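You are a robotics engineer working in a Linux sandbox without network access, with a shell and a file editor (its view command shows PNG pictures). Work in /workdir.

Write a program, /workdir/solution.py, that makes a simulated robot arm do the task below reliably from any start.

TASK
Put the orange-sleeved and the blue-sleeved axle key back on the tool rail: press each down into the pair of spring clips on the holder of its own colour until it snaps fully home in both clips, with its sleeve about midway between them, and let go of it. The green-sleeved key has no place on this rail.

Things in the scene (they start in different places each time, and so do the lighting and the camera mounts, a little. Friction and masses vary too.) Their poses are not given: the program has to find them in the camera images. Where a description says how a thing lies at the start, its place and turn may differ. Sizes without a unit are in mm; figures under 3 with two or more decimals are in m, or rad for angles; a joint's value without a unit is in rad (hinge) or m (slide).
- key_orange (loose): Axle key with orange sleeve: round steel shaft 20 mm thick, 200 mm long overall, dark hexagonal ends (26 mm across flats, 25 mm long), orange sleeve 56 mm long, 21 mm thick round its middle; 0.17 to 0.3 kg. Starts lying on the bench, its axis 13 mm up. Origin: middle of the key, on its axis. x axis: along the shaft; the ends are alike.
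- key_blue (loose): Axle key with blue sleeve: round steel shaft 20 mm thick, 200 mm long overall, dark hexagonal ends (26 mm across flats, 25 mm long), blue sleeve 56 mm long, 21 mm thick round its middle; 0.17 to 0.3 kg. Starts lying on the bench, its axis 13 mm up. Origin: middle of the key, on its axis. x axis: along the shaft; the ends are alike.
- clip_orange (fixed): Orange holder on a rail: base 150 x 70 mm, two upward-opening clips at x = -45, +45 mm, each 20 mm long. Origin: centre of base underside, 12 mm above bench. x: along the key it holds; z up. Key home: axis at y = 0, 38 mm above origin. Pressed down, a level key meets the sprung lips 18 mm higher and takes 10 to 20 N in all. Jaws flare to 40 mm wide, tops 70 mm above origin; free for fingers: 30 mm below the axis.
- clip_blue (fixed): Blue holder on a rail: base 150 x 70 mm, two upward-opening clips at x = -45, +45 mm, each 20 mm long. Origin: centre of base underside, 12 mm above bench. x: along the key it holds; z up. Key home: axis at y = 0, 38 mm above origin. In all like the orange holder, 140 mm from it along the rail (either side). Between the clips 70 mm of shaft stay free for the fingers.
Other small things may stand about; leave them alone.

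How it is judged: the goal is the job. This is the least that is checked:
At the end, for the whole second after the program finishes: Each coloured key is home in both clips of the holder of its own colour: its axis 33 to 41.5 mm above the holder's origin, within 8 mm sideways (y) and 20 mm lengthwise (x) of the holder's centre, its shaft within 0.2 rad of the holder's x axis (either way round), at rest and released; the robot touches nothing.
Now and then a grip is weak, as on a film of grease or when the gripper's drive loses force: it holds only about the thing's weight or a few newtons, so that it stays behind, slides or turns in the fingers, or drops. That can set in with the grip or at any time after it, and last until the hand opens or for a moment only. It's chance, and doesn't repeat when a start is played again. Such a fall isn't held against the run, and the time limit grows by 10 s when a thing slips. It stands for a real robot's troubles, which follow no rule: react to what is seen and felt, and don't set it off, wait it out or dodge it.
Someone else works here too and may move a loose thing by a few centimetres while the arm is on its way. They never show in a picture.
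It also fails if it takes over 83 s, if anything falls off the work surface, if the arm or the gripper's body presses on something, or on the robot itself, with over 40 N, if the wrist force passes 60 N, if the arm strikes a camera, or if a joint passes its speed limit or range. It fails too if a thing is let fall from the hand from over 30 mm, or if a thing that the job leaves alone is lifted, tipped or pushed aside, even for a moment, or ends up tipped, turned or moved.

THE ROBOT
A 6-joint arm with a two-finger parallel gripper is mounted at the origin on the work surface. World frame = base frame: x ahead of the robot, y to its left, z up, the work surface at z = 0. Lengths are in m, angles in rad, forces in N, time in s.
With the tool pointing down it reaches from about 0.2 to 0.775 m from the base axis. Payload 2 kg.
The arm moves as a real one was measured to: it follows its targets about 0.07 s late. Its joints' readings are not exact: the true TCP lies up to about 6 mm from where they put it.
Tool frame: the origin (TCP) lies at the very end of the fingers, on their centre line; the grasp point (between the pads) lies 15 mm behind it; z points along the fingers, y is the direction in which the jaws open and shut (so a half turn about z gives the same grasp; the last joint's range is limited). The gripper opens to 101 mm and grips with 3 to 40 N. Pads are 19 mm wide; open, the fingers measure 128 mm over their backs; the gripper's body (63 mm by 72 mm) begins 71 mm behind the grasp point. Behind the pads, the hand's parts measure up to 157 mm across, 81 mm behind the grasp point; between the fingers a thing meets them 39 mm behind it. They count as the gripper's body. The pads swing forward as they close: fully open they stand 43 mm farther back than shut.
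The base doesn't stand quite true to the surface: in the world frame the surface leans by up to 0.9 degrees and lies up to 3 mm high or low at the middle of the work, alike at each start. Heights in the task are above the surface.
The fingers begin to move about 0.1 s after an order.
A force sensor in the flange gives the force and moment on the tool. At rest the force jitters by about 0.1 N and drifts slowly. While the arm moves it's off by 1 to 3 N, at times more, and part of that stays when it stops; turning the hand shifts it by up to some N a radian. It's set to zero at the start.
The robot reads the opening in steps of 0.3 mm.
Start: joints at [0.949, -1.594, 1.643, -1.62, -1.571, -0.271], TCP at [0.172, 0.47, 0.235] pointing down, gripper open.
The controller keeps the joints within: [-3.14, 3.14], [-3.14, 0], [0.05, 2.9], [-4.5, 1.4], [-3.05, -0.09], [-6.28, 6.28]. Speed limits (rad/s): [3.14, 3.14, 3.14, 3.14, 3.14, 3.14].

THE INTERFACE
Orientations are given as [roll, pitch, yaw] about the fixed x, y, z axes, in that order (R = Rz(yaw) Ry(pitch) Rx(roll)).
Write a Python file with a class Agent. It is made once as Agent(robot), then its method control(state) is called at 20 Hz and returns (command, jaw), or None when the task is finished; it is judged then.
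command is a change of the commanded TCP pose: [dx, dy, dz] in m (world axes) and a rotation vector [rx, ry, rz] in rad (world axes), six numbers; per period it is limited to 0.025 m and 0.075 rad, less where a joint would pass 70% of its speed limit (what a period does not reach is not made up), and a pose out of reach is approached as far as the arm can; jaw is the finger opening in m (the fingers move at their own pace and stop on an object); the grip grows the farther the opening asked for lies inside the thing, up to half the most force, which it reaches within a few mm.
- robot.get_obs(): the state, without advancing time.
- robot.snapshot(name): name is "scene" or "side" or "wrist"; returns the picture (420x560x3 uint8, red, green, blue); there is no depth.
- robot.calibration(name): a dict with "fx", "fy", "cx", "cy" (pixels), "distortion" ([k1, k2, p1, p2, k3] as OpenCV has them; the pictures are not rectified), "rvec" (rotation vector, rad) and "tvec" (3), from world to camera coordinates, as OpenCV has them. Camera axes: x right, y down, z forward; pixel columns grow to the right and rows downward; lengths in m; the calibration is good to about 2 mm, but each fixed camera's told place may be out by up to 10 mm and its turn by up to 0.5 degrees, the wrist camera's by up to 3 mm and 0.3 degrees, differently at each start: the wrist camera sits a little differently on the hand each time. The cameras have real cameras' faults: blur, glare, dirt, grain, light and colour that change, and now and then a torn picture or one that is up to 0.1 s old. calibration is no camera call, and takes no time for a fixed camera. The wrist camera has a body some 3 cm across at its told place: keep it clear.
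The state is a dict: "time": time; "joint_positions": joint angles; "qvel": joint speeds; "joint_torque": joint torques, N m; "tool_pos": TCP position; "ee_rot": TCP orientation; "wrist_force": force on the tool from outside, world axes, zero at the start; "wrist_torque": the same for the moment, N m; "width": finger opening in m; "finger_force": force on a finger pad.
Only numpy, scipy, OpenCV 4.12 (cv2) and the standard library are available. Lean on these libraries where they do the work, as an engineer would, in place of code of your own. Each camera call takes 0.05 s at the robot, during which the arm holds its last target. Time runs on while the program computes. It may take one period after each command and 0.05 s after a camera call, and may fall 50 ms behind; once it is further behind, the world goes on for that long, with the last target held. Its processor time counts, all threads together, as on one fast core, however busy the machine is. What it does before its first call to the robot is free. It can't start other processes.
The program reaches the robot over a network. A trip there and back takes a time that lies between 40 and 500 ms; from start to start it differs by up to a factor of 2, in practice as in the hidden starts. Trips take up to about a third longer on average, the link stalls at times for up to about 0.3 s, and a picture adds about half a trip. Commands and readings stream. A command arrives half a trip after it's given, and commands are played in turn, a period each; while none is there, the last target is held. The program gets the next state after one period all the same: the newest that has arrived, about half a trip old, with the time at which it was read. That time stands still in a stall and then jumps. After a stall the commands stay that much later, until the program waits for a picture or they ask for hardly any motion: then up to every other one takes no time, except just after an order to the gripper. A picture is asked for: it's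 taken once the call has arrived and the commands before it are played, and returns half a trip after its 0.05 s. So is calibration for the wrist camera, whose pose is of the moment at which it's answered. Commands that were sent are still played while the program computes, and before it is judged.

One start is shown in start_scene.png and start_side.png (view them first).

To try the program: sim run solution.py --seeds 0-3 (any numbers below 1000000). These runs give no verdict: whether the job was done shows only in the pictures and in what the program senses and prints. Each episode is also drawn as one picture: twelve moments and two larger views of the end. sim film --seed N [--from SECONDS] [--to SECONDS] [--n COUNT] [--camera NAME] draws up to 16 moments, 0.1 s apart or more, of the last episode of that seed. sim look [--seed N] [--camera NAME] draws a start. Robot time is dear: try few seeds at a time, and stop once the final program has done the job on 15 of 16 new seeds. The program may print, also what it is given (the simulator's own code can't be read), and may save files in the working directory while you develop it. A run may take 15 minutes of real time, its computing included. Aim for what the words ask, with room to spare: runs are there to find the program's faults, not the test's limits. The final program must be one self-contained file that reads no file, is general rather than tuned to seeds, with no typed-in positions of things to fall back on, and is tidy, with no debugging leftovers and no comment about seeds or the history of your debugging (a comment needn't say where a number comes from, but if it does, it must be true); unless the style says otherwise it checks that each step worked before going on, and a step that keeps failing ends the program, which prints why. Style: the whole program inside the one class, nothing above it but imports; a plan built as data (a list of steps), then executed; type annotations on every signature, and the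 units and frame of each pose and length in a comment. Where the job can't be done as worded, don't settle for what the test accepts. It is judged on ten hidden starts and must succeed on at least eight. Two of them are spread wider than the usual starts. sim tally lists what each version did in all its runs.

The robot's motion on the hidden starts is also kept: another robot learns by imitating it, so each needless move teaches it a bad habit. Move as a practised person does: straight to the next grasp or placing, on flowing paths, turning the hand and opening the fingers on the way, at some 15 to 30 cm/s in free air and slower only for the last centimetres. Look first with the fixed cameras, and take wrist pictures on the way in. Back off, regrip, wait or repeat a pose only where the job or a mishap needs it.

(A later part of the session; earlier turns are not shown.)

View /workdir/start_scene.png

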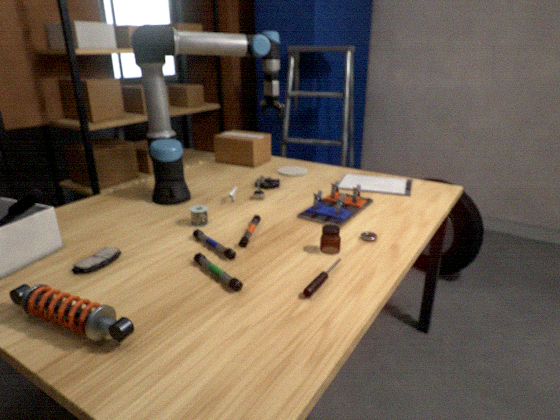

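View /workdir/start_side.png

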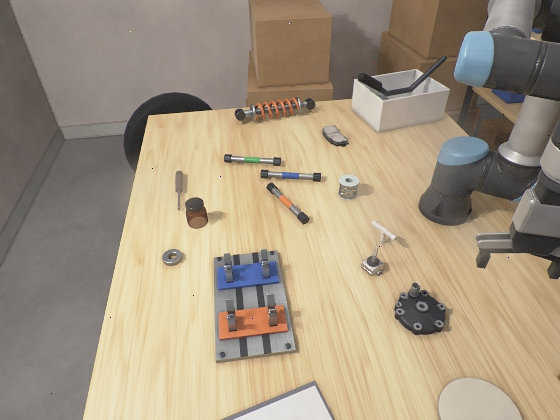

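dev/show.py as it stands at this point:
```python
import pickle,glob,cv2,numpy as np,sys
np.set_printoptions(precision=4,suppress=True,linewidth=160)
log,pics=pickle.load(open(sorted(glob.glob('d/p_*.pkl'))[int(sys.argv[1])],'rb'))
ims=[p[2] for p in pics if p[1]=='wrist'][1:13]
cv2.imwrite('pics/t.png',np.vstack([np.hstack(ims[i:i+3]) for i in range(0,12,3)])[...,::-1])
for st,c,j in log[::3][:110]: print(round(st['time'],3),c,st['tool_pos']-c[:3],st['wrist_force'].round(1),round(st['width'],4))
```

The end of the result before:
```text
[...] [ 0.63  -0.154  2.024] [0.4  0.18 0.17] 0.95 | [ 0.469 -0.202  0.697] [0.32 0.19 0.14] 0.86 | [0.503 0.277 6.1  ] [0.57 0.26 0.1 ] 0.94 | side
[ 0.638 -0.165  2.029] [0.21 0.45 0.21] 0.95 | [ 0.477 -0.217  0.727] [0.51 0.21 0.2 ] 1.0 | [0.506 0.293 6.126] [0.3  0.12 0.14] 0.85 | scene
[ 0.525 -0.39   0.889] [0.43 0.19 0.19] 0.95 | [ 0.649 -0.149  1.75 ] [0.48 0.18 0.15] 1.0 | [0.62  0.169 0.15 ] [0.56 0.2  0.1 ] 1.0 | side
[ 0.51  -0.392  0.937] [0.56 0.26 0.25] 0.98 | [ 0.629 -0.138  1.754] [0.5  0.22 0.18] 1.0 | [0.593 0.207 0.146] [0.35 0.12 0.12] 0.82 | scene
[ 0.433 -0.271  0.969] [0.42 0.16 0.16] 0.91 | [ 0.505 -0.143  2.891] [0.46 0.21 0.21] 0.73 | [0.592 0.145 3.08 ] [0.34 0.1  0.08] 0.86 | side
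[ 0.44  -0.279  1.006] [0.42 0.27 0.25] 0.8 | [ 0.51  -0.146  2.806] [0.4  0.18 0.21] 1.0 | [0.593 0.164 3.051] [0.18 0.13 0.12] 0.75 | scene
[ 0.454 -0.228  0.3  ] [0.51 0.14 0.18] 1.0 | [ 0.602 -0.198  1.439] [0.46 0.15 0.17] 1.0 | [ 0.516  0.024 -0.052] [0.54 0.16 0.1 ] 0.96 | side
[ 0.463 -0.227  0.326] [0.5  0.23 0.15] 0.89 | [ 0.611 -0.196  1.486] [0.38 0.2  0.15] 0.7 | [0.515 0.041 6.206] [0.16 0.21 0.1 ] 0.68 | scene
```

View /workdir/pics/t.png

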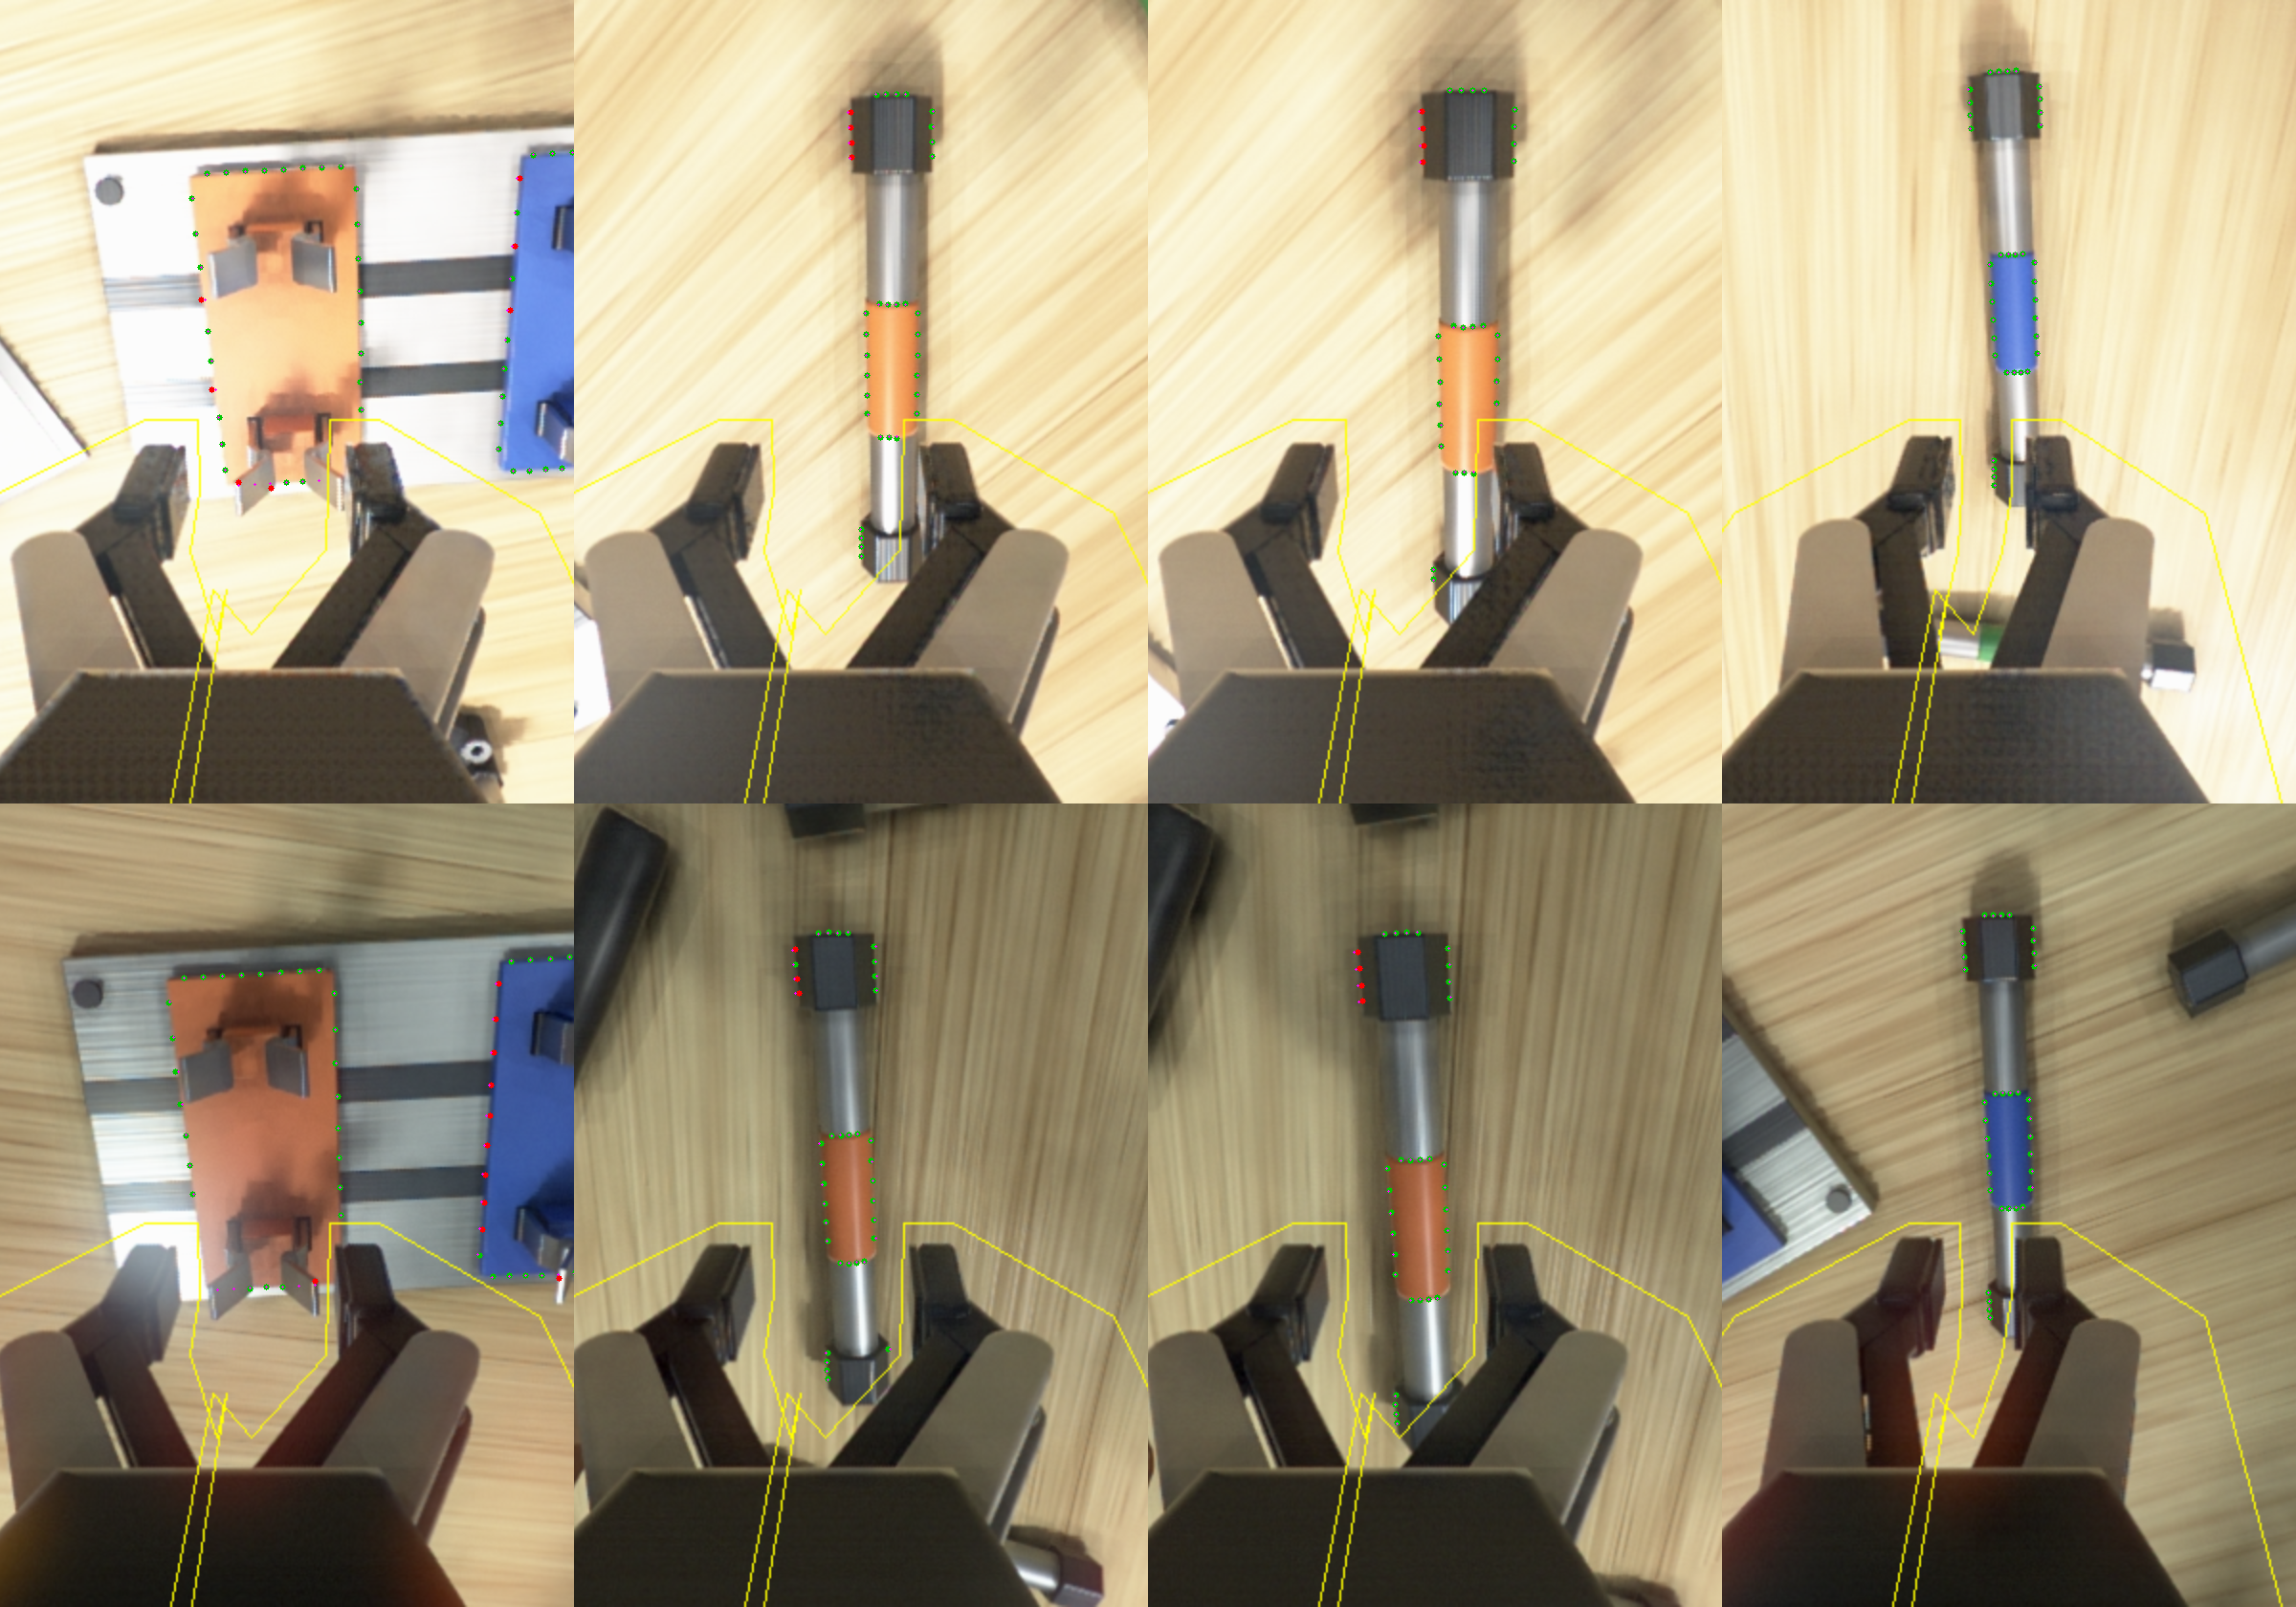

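```bash
cd /workdir; cat dev/per3.py | sed '/^if __name__/,$d' > dev/probe.py; cat >> dev/probe.py <<'E'
import pickle,time,os
np.set_printoptions(precision=4,suppress=True,linewidth=200)
class Agent(Q):
    def __init__(s,robot):
        Q.__init__(s);s.r=robot;s.g=s.run();s.log=[];s.pics=[];s.jaw=.1;s.tag=''
    def control(s,st):
        s.st=st
        if not s.log: s.cmd=np.r_[st['tool_pos'],st['ee_rot'][2]]
        s.log.append((dict(st),s.cmd.copy(),s.jaw,s.tag))
        try: return next(s.g)
        except StopIteration:
            pickle.dump((s.log,s.pics),open('/workdir/d/q_%d.pkl'%(time.time()*1000),'wb'));return None
    def to(s,p):
        d=p-s.cmd;s.cmd=p.copy();return np.r_[d[:3],0,0,d[3]],s.jaw
    def move(s,p,v=.25):
        a=s.cmd.copy();p=np.array(p);T=max(np.linalg.norm((p-a)[:3])/v*1.3,abs(p[3]-a[3])/.7,.7);n=int(T*20)
        for i in range(1,n+1):
            u=i/n;yield s.to(a+(p-a)*u**3*(10-15*u+6*u*u))
    def wait(s,n):
        for i in range(n): yield s.to(s.cmd)
    def pic(s,tag,c='wrist'):
        im=s.r.snapshot(c);o=s.r.get_obs();cal=s.r.calibration(c);s.pics.append((tag,c,im,cal,o))
        return s.make_view(im,cal,(Rotation.from_euler('xyz',o['ee_rot']).as_matrix(),o['tool_pos'],o['width']) if c=='wrist' else None)
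    def down(s,z,v,F):
        f0=s.st['wrist_force'][2]
        while s.cmd[2]>z and s.st['wrist_force'][2]-f0<F: yield s.to(s.cmd-[0,0,v/20,0])
    def run(s):
        v=s.pic('start','side')
        rail=s.find(v,2,0)[2];keys=[s.find(v,k,0)[2] for k in(0,1)]
        wrap=lambda a,r:r+(a-r+np.pi/2)%np.pi-np.pi/2
        for k in(0,1):
            s.jaw=.04;y=wrap(keys[k][3],0);s.tag=''
            yield from s.move([*keys[k][:2],.1,y]);yield from s.wait(4)
            K=s.find(s.pic('key%d'%k),k,.004)[2];print('key',keys[k],K);y=wrap(K[3],y)
            yield from s.move([*K[:2],.04,y]);yield from s.move([*K[:2],K[2]-.004,y]);s.pic('open%d'%k)
            s.tag='close';s.jaw=0.;yield from s.wait(14);s.pic('grip%d'%k)
            s.tag='touch'
            s.jaw=.024;yield from s.wait(6)
            yield from s.down(K[2]-.025,.008,8);yield from s.wait(5)
            yield from s.move([*K[:2],K[2]-.008,y]);s.jaw=0.;yield from s.wait(10);s.tag='lift'
            yield from s.move([*K[:2],.11,y]);s.tag=''
            H=rail.copy();H[:2]+=k*.14*np.array([-np.sin(rail[3]),np.cos(rail[3])])
            y=wrap(H[3],0);yield from s.move([*H[:2],.105,y]);yield from s.wait(4)
            v=s.pic('held%d'%k);m=s.rail_model(k,1-2*k)
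            x,sc=s.polish(v,m,H[None],np.array([.008,.008,.003,.03,0,0]));H2,q=s.fit(v,m,x,x,np.array([.02,.02,.008,.2,.005,.005]),[4,2.5]);print('holder',H,H2,sc,q)
            if q<.4: return
            y=wrap(H2[3],y);home=H2[2]+.030-.008
            yield from s.move([*H2[:2],home+.03,y]);yield from s.wait(3);s.tag='press';print('home tcp',home)
            yield from s.down(home-.006,.012,28);yield from s.wait(5);s.pic('pressed%d'%k)
            s.tag='release';s.jaw=.04;yield from s.wait(10);s.pic('released%d'%k);s.tag=''
            yield from s.move([*H2[:2],.11,y]);yield from s.wait(3);s.pic('after%d'%k)
        yield from s.move([*H2[:2],.16,y]);yield from s.wait(3);s.pic('end');s.pic('end','side');s.pic('end','scene')
E
sim run dev/probe.py --seeds 0-1; cat > dev/show.py <<'E'
import pickle,glob,cv2,numpy as np,sys
np.set_printoptions(precision=4,suppress=True,linewidth=160)
log,pics=pickle.load(open(sorted(glob.glob('d/q_*.pkl'))[int(sys.argv[1])],'rb'))
ims=[p[2] for p in pics if p[1]=='wrist' and p[0][:4] not in('key0','key1','open')]+[p[2] for p in pics if p[0]=='end' and p[1]=='side']
ims+=[ims[0]*0]*12
cv2.imwrite('pics/t.png',np.vstack([np.hstack(ims[i:i+3]) for i in range(0,12,3)])[...,::-1])
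f0=None;last=''
for i,(st,c,j,t) in enumerate(log):
    if t!=last and t in('close','press'): f0=st['wrist_force']
    last=t
    if t and i%2==0: print(t,round(st['time'],2),'%.1f %.1f'%(c[2]*1e3,st['tool_pos'][2]*1e3),(st['wrist_force']-f0).round(1),round(st['width']*1e3,1),round(st['finger_force'],1))
E
python3 dev/show.py 0
```

View /workdir/pics/t.png

```text
seed 0: ran (43.33 s, 0.17 s of it while the program computed)
  peaks (forces smoothed over 0.04 s; joint_speed as a share of its limit): {'wrist_N': 59.52, 'joint_speed': 0.31}
  printed:
    key [ 0.4594 -0.0414  0.01    2.4011 -0.002   0.    ] [ 0.4559 -0.0511  0.0071  2.424  -0.003   0.    ]
    holder [ 0.5358  0.3557  0.017   2.9482 -0.0004 -0.0075] [ 0.5331  0.3512  0.016   2.9681  0.0011 -0.0091] 0.47783210356568095 0.6833333333333333
    home tcp 0.03800503502878119
    key [ 0.5411 -0.3908  0.01    1.704  -0.0032 -0.    ] [ 0.5385 -0.413   0.0036  1.7184 -0.0039 -0.    ]
    holder [ 0.5089  0.2183  0.017   2.9482 -0.0004 -0.0075] [ 0.506   0.215   0.0169  2.9642 -0.0005 -0.0082] 0.33515621652495675 0.509090909090909
    home tcp 0.03888838380608061
seed 1: ran (39.98 s, 0.17 s of it while the program computed)
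  peaks (forces smoothed over 0.04 s; joint_speed as a share of its limit): {'wrist_N': 46.7, 'joint_speed': 0.27}
  printed:
    key [ 0.6228 -0.185   0.01    1.6688 -0.0006  0.    ] [ 0.6236 -0.1832  0.0066  1.6881 -0.003   0.    ]
    holder [ 0.6091  0.311   0.017   3.3169  0.0004 -0.0028] [ 0.605   0.3164  0.0163  3.3391  0.0033 -0.0046] 0.46846624811836063 0.6440677966101694
    home tcp 0.03829934515839889
    key [0.5726 0.0077 0.01   2.8104 0.0005 0.    ] [ 0.5706  0.0114  0.0087  2.8405 -0.0027  0.    ]
    holder [ 0.6335  0.1731  0.017   3.3169  0.0004 -0.0028] [ 0.6296  0.1796  0.0183  3.3384  0.0021 -0.0027] 0.3356236718436505 0.4482758620689655
    home tcp 0.04027319380394128
seed 0 drawn, picture: /workdir/pics/film_22_0.png
seed 1 drawn, picture: /workdir/pics/film_22_1.png
2 run
close 6.66 2.6 2.6 [0. 0. 0.] 39.9 0.0
close 6.78 2.6 2.6 [0.2 0.  0.2] 39.9 0.0
close 6.88 2.6 2.6 [ 0.1  0.2 -0. ] 31.9 0.0
close 6.97 2.6 2.6 [ 0.8 -0.4  0.6] 20.1 0.0
close 7.08 2.6 2.9 [0.3 0.1 2.6] 18.5 18.0
close 7.17 2.6 2.9 [0.5 0.1 2.4] 18.5 18.0
close 7.27 2.6 2.9 [0.5 0.  2.5] 18.5 18.0
touch 7.63 2.6 2.8 [0.4 0.2 2.4] 18.5 18.0
touch 7.73 2.6 2.9 [0.4 0.2 2.5] 18.5 18.0
touch 7.82 2.6 2.6 [ 0.1 -0.2  0.5] 23.6 0.0
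touch 7.92 2.2 2.6 [ 0.2 -0.2  0.2] 23.9 0.0
touch 8.03 1.4 2.5 [0.1 0.  0.3] 23.9 0.0
touch 8.12 0.6 1.8 [-0.  -0.1  0.7] 23.9 0.0
touch 8.22 -0.2 1.0 [0.1 0.1 0.4] 23.9 0.0
touch 8.33 -1.0 0.1 [ 0.1 -0.3  0.5] 23.9 0.0
touch 8.43 -1.8 -0.6 [-0.2  0.   0.1] 23.9 0.0
touch 8.53 -2.6 -1.4 [-0.3 -0.   0.2] 23.9 0.0
touch 8.63 -3.4 -2.2 [-0.6  0.1  0.6] 23.9 0.0
touch 8.73 -4.2 -3.0 [-0.2 -0.2  0.2] 23.9 0.0
touch 8.83 -5.0 -3.9 [-0.5 -0.1  0.6] 23.9 0.0
touch 8.93 -5.8 -4.6 [-0.7 -0.1  0.2] 23.9 0.0
touch 9.03 -6.6 -5.4 [-0.2 -0.3  0.1] 23.9 0.0
touch 9.12 -7.4 -6.1 [-0.5 -0.4  0.4] 23.9 0.0
touch 9.23 -8.2 -7.0 [ 0.  -0.2  0.6] 23.9 0.0
touch 9.32 -9.0 -7.7 [-0.4  0.2  0.5] 23.9 0.0
touch 9.43 -9.8 -8.6 [-0.2 -0.1  0.2] 23.9 0.0
touch 9.53 -10.6 -9.4 [-0.3 -0.1  0.3] 23.9 0.0
touch 9.63 -11.4 -9.7 [-5.3  2.5 12.8] 23.9 6.2
touch 9.72 -11.4 -9.8 [-10.2   4.5  22.8] 23.9 11.1
touch 9.83 -11.4 -9.9 [-11.9   5.2  24.9] 23.9 12.2
touch 9.93 -11.4 -9.9 [-11.6   5.2  24.5] 23.9 11.9
touch 10.02 -10.7 -9.9 [-11.8   5.1  24.1] 23.9 11.9
touch 10.12 -8.9 -9.8 [-9.2  3.9 18.6] 23.9 8.9
touch 10.23 -6.4 -9.4 [-0.2 -0.3  0.5] 23.9 0.1
touch 10.32 -3.9 -7.9 [ 0.1 -0.5  0.3] 23.9 0.0
touch 10.43 -2.1 -5.2 [ 0.1 -0.1  0.3] 23.9 0.0
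touch 10.53 -1.4 -2.9 [ 0.2  0.3 -0.6] 23.9 0.0
touch 10.63 -1.4 -1.7 [ 0.4  0.  -0.9] 23.9 0.0
touch 10.73 -1.4 -1.3 [ 0.3 -0.1 -0.8] 23.9 0.0
touch 10.82 -1.4 -1.4 [ 0.4 -0.  -0.9] 20.1 0.1
touch 10.93 -1.4 -1.2 [0.3 0.1 1.7] 18.8 18.0
touch 11.03 -1.4 -1.2 [0.5 0.3 1.7] 18.8 18.0
lift 11.13 -1.0 -1.2 [0.3 0.2 1.9] 18.8 18.0
lift 11.23 6.3 -1.1 [ 1.1 -0.4 -0.7] 18.8 17.8
lift 11.33 26.0 1.2 [ 0.2  0.6 -4.4] 18.8 17.8
lift 11.43 54.3 14.1 [-0.9 -1.  -5.9] 18.8 17.8
lift 11.52 82.6 33.8 [ 0.2 -0.9 -4.4] 18.8 17.8
lift 11.62 102.3 65.2 [-0.1 -1.  -2.8] 18.8 17.9
lift 11.73 109.6 92.8 [ 0.6 -0.6 -2. ] 18.8 17.9
press 15.69 67.7 67.9 [0. 0. 0.] 18.8 17.8
press 15.8 66.5 67.9 [-0.2  0.1  0.1] 18.8 17.8
press 15.9 65.3 67.0 [-0.5  0.2 -0.2] 18.8 17.8
press 16.0 64.1 65.7 [-0.6 -0.3  0.5] 18.8 17.8
press 16.1 62.9 64.5 [-0.5 -0.4  0.9] 18.8 17.8
press 16.2 61.7 63.3 [-0.7 -0.3  1. ] 18.8 17.9
press 16.29 60.5 62.3 [-0.1 -0.7  1.8] 18.8 18.0
press 16.4 59.3 61.2 [ 0.3 -4.1  4.1] 18.8 18.2
press 16.5 58.1 60.2 [ 0.6 -6.4  6.1] 18.8 18.4
press 16.6 56.9 59.2 [ 1.  -7.3  7.5] 18.8 18.6
press 16.69 55.7 58.3 [ 0.7 -7.5  9.8] 18.8 18.7
press 16.79 54.5 57.4 [-0.1 -6.2 13.5] 18.8 19.1
press 16.89 53.3 56.6 [ 0.  -4.3 16.2] 18.8 19.4
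press 16.99 52.1 55.7 [ 0.1 -3.2 15.9] 18.8 19.3
press 17.1 50.9 54.1 [ 0.9 -2.3 11.5] 18.8 18.9
press 17.2 49.7 52.5 [ 0.9 -1.7  8.5] 18.8 18.6
press 17.29 48.5 51.1 [ 1.  -2.6  6.3] 18.8 18.4
press 17.4 47.3 49.4 [ 1.2 -2.7  3.2] 18.8 18.1
press 17.49 46.1 48.0 [ 1.3 -2.5  1.1] 18.8 17.9
press 17.6 44.9 46.3 [ 0.8 -2.  -1.6] 18.5 18.1
press 17.7 43.7 45.4 [ 0.1 -2.7 -0.2] 18.5 18.3
press 17.8 42.5 44.3 [ 0.2 -2.9 -0.6] 18.5 18.2
press 17.9 41.3 43.0 [ 0.9 -3.3 -1.6] 18.5 18.1
press 17.99 40.1 41.8 [ 0.3 -3.7 -2.6] 18.5 18.2
press 18.1 38.9 40.7 [-2.5 -6.7  7. ] 18.5 19.1
press 18.18 37.7 40.5 [-3.7 -7.8 14.7] 18.5 19.8
press 18.3 36.5 40.2 [-5.6 -8.9 25.3] 18.5 20.9
press 18.4 35.9 40.0 [-7.5 -9.8 34.5] 18.5 21.9
press 18.5 35.9 39.6 [ -8.6 -10.6  41. ] 18.5 22.7
press 18.59 35.9 39.5 [ -9.5 -10.7  41.1] 18.5 22.7
release 18.97 35.9 39.5 [ -9.3 -10.9  40.7] 18.5 22.7
release 19.06 35.9 39.5 [ 2.2 -7.3 10.4] 20.1 3.6
release 19.17 35.9 36.2 [-0.3 -0.2  3.2] 33.2 0.0
release 19.27 35.9 35.9 [ 0.1 -0.1  3.3] 39.9 0.0
release 19.37 35.9 35.9 [ 0.2 -0.1  3.2] 39.9 0.0
close 24.48 4.7 4.7 [0. 0. 0.] 39.9 0.0
close 24.57 4.7 4.7 [-0.1  0.1  0. ] 39.9 0.0
close 24.67 4.7 4.7 [ 0.1  0.2 -0. ] 32.9 0.0
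close 24.77 4.7 4.7 [1.3 7.3 6.9] 19.1 7.4
close 24.88 4.7 5.0 [-0.7  0.3  3.4] 18.5 17.4
close 24.98 4.7 5.0 [-0.7  0.4  3.3] 18.5 17.4
close 25.07 4.7 5.0 [-0.5  0.2  3.4] 18.5 17.4
touch 25.41 4.7 5.0 [-0.5  0.3  3.4] 18.5 17.4
touch 25.51 4.7 5.0 [-0.3  0.5  3.5] 18.5 17.4
touch 25.61 4.7 4.8 [0.2 0.4 0.3] 23.6 0.0
touch 25.72 4.3 4.7 [0.2 0.5 0. ] 23.9 0.0
touch 25.8 3.5 4.7 [0.2 0.4 0.3] 23.9 0.0
touch 25.92 2.7 3.9 [ 0.2  0.5 -0.2] 23.9 0.0
touch 26.01 1.9 3.1 [ 0.6  0.1 -0.1] 23.9 0.0
touch 26.11 1.1 2.3 [ 0.6 -0.5 -0.4] 23.9 0.0
touch 26.22 0.3 1.5 [ 0.4  0.1 -0.5] 23.9 0.0
touch 26.32 -0.5 0.7 [ 0.9 -0.1 -0.4] 23.9 0.0
touch 26.41 -1.3 -0.1 [ 0.3 -0.5 -0.7] 23.9 0.0
touch 26.52 -2.1 -0.9 [ 0.6 -0.4 -0.6] 23.9 0.0
touch 26.62 -2.9 -1.7 [ 0.6 -0.3 -0.6] 23.9 0.0
touch 26.72 -3.7 -2.5 [ 0.3 -0.3 -0.2] 23.9 0.0
touch 26.8 -4.5 -3.1 [ 0.2 -0.8  0.2] 23.9 0.0
touch 26.8 -5.3 -3.1 [ 0.2 -0.8  0.2] 23.9 0.0
touch 27.01 -6.1 -4.5 [ 0.2 -0.3 -0.5] 23.9 0.0
touch 27.1 -6.9 -4.9 [ 0.4 -0.7 -0.4] 23.9 0.0
touch 27.22 -7.7 -5.9 [ 0.6 -0.9 -0.5] 23.9 0.0
touch 27.31 -8.5 -6.6 [ 0.3 -0.7 -0.9] 23.9 0.0
touch 27.41 -9.3 -7.4 [ 0.2  0.  -0.6] 23.9 0.0
touch 27.52 -10.1 -7.9 [-7.5  0.3 15.1] 23.9 7.9
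touch 27.62 -10.1 -8.1 [-14.6   1.1  28.9] 23.9 14.8
touch 27.72 -10.1 -8.2 [-21.6   1.9  41.9] 24.2 21.4
touch 27.82 -10.1 -8.2 [-21.4   1.7  40.7] 24.2 20.7
touch 27.92 -9.3 -8.2 [-21.3   1.7  40.2] 24.2 20.5
touch 28.02 -7.4 -8.1 [-18.6   1.3  34.9] 24.2 17.7
touch 28.12 -4.7 -7.8 [-6.2  0.  10.3] 23.9 5.4
touch 28.22 -2.0 -6.7 [ 0.8  0.2 -1.2] 23.9 0.0
touch 28.31 -0.0 -4.3 [ 0.7 -0.2 -1. ] 23.9 0.0
touch 28.42 0.7 -1.5 [ 0.4 -1.  -0.9] 23.9 0.0
touch 28.51 0.7 0.1 [ 0.7 -0.7 -0.4] 23.9 0.0
touch 28.62 0.7 0.7 [ 0.4 -0.4 -1.1] 23.9 0.0
touch 28.71 0.7 0.7 [ 0.4 -0.4 -1.5] 22.0 0.0
touch 28.8 0.7 0.9 [-0.4 -0.8  1.9] 18.8 17.7
touch 28.91 0.7 0.9 [-0.3 -0.9  1.8] 18.8 17.7
lift 29.02 1.1 0.9 [-0.2 -0.8  1.8] 18.8 17.7
lift 29.11 8.3 0.9 [-0.2 -0.7  1.7] 18.8 17.7
lift 29.22 27.6 2.0 [-0.  -0.4 -5.6] 18.5 17.9
lift 29.31 55.4 10.4 [-0.5 -0.6 -5.1] 18.5 17.9
lift 29.42 83.1 33.1 [ 1.1  0.2 -4.8] 18.5 17.9
lift 29.52 102.4 61.3 [ 0.5  0.1 -4.4] 18.5 17.9
lift 29.6 109.6 83.8 [ 1.3  0.1 -2.8] 18.5 17.9
press 32.0 69.1 69.9 [ 0.1 -0.1  0.1] 18.5 17.9
press 32.1 67.9 69.3 [-0.  -0.2 -0.4] 18.5 17.9
press 32.2 66.7 68.1 [-0.2 -0.5 -0.3] 18.5 17.9
press 32.3 65.5 66.9 [ 0.1 -0.5  0.2] 18.5 17.9
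press 32.4 64.3 65.7 [ 0.2 -0.1 -0.1] 18.5 17.9
press 32.5 63.1 64.5 [-0.1  0.   0.3] 18.5 17.9
press 32.6 61.9 63.3 [-0.1 -0.6 -0. ] 18.5 17.9
press 32.7 60.7 62.2 [ 0.2 -2.7  2.5] 18.5 18.1
press 32.8 59.5 61.2 [ 0.6 -4.5  4.2] 18.5 18.3
press 32.9 58.3 60.3 [ 1.3 -7.   6.2] 18.5 18.5
press 32.98 57.1 59.4 [ 1.4 -7.9  7.3] 18.5 18.6
press 33.08 55.9 58.3 [ 1.1 -8.9  7.8] 18.5 18.7
press 33.2 54.7 57.1 [ 1.2 -9.4  9.8] 18.5 18.9
press 33.28 53.5 56.4 [ 0.8 -7.4 13.6] 18.5 19.2
press 33.39 52.3 55.4 [ 0.4 -5.1 15.4] 18.8 19.4
press 33.49 51.1 54.3 [ 0.3 -3.4 13.4] 18.5 19.2
press 33.6 49.9 52.6 [ 0.6 -3.7  9.2] 18.5 18.9
press 33.68 48.7 51.3 [ 1.3 -3.9  7.2] 18.5 18.6
press 33.78 47.5 49.9 [ 1.7 -3.8  4.7] 18.5 18.4
press 33.9 46.3 48.1 [ 1.3 -3.8  1.7] 18.5 18.1
press 33.99 45.1 46.7 [ 2.  -4.6 -0.2] 18.5 17.9
press 34.09 43.9 45.3 [ 1.6 -4.  -2.6] 18.5 18.1
press 34.19 42.7 43.8 [ 1.3 -3.8 -4.7] 18.5 18.3
press 34.29 41.5 42.5 [ 1.4 -4.8 -5.3] 18.5 18.4
press 34.39 40.3 41.3 [ 1.2 -7.4 -4.8] 18.5 18.5
press 34.5 39.1 40.2 [ 0.8 -8.1 -0.1] 18.5 19.1
press 34.59 37.9 39.9 [-3.  -8.6 11.3] 18.5 20.1
press 34.7 36.7 39.6 [-5.3 -8.9 21.9] 18.5 21.2
press 34.79 35.5 39.4 [-7.  -9.2 30.6] 18.5 22.1
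press 34.89 35.5 39.2 [-8.8 -9.5 40.3] 18.5 23.0
press 35.0 35.5 39.0 [ -8.8 -10.   41.7] 18.5 23.2
release 35.38 35.5 39.0 [-8.6 -9.7 41.1] 18.5 23.2
release 35.47 35.5 39.0 [-9.  -9.8 41.1] 18.5 23.2
release 35.57 35.5 36.9 [-0.3 -0.3  1.6] 25.8 0.0
release 35.67 35.5 35.6 [ 0.5 -0.5  2.6] 39.2 0.0
release 35.77 35.5 35.5 [ 0.6 -0.5  2.7] 39.9 0.0
```

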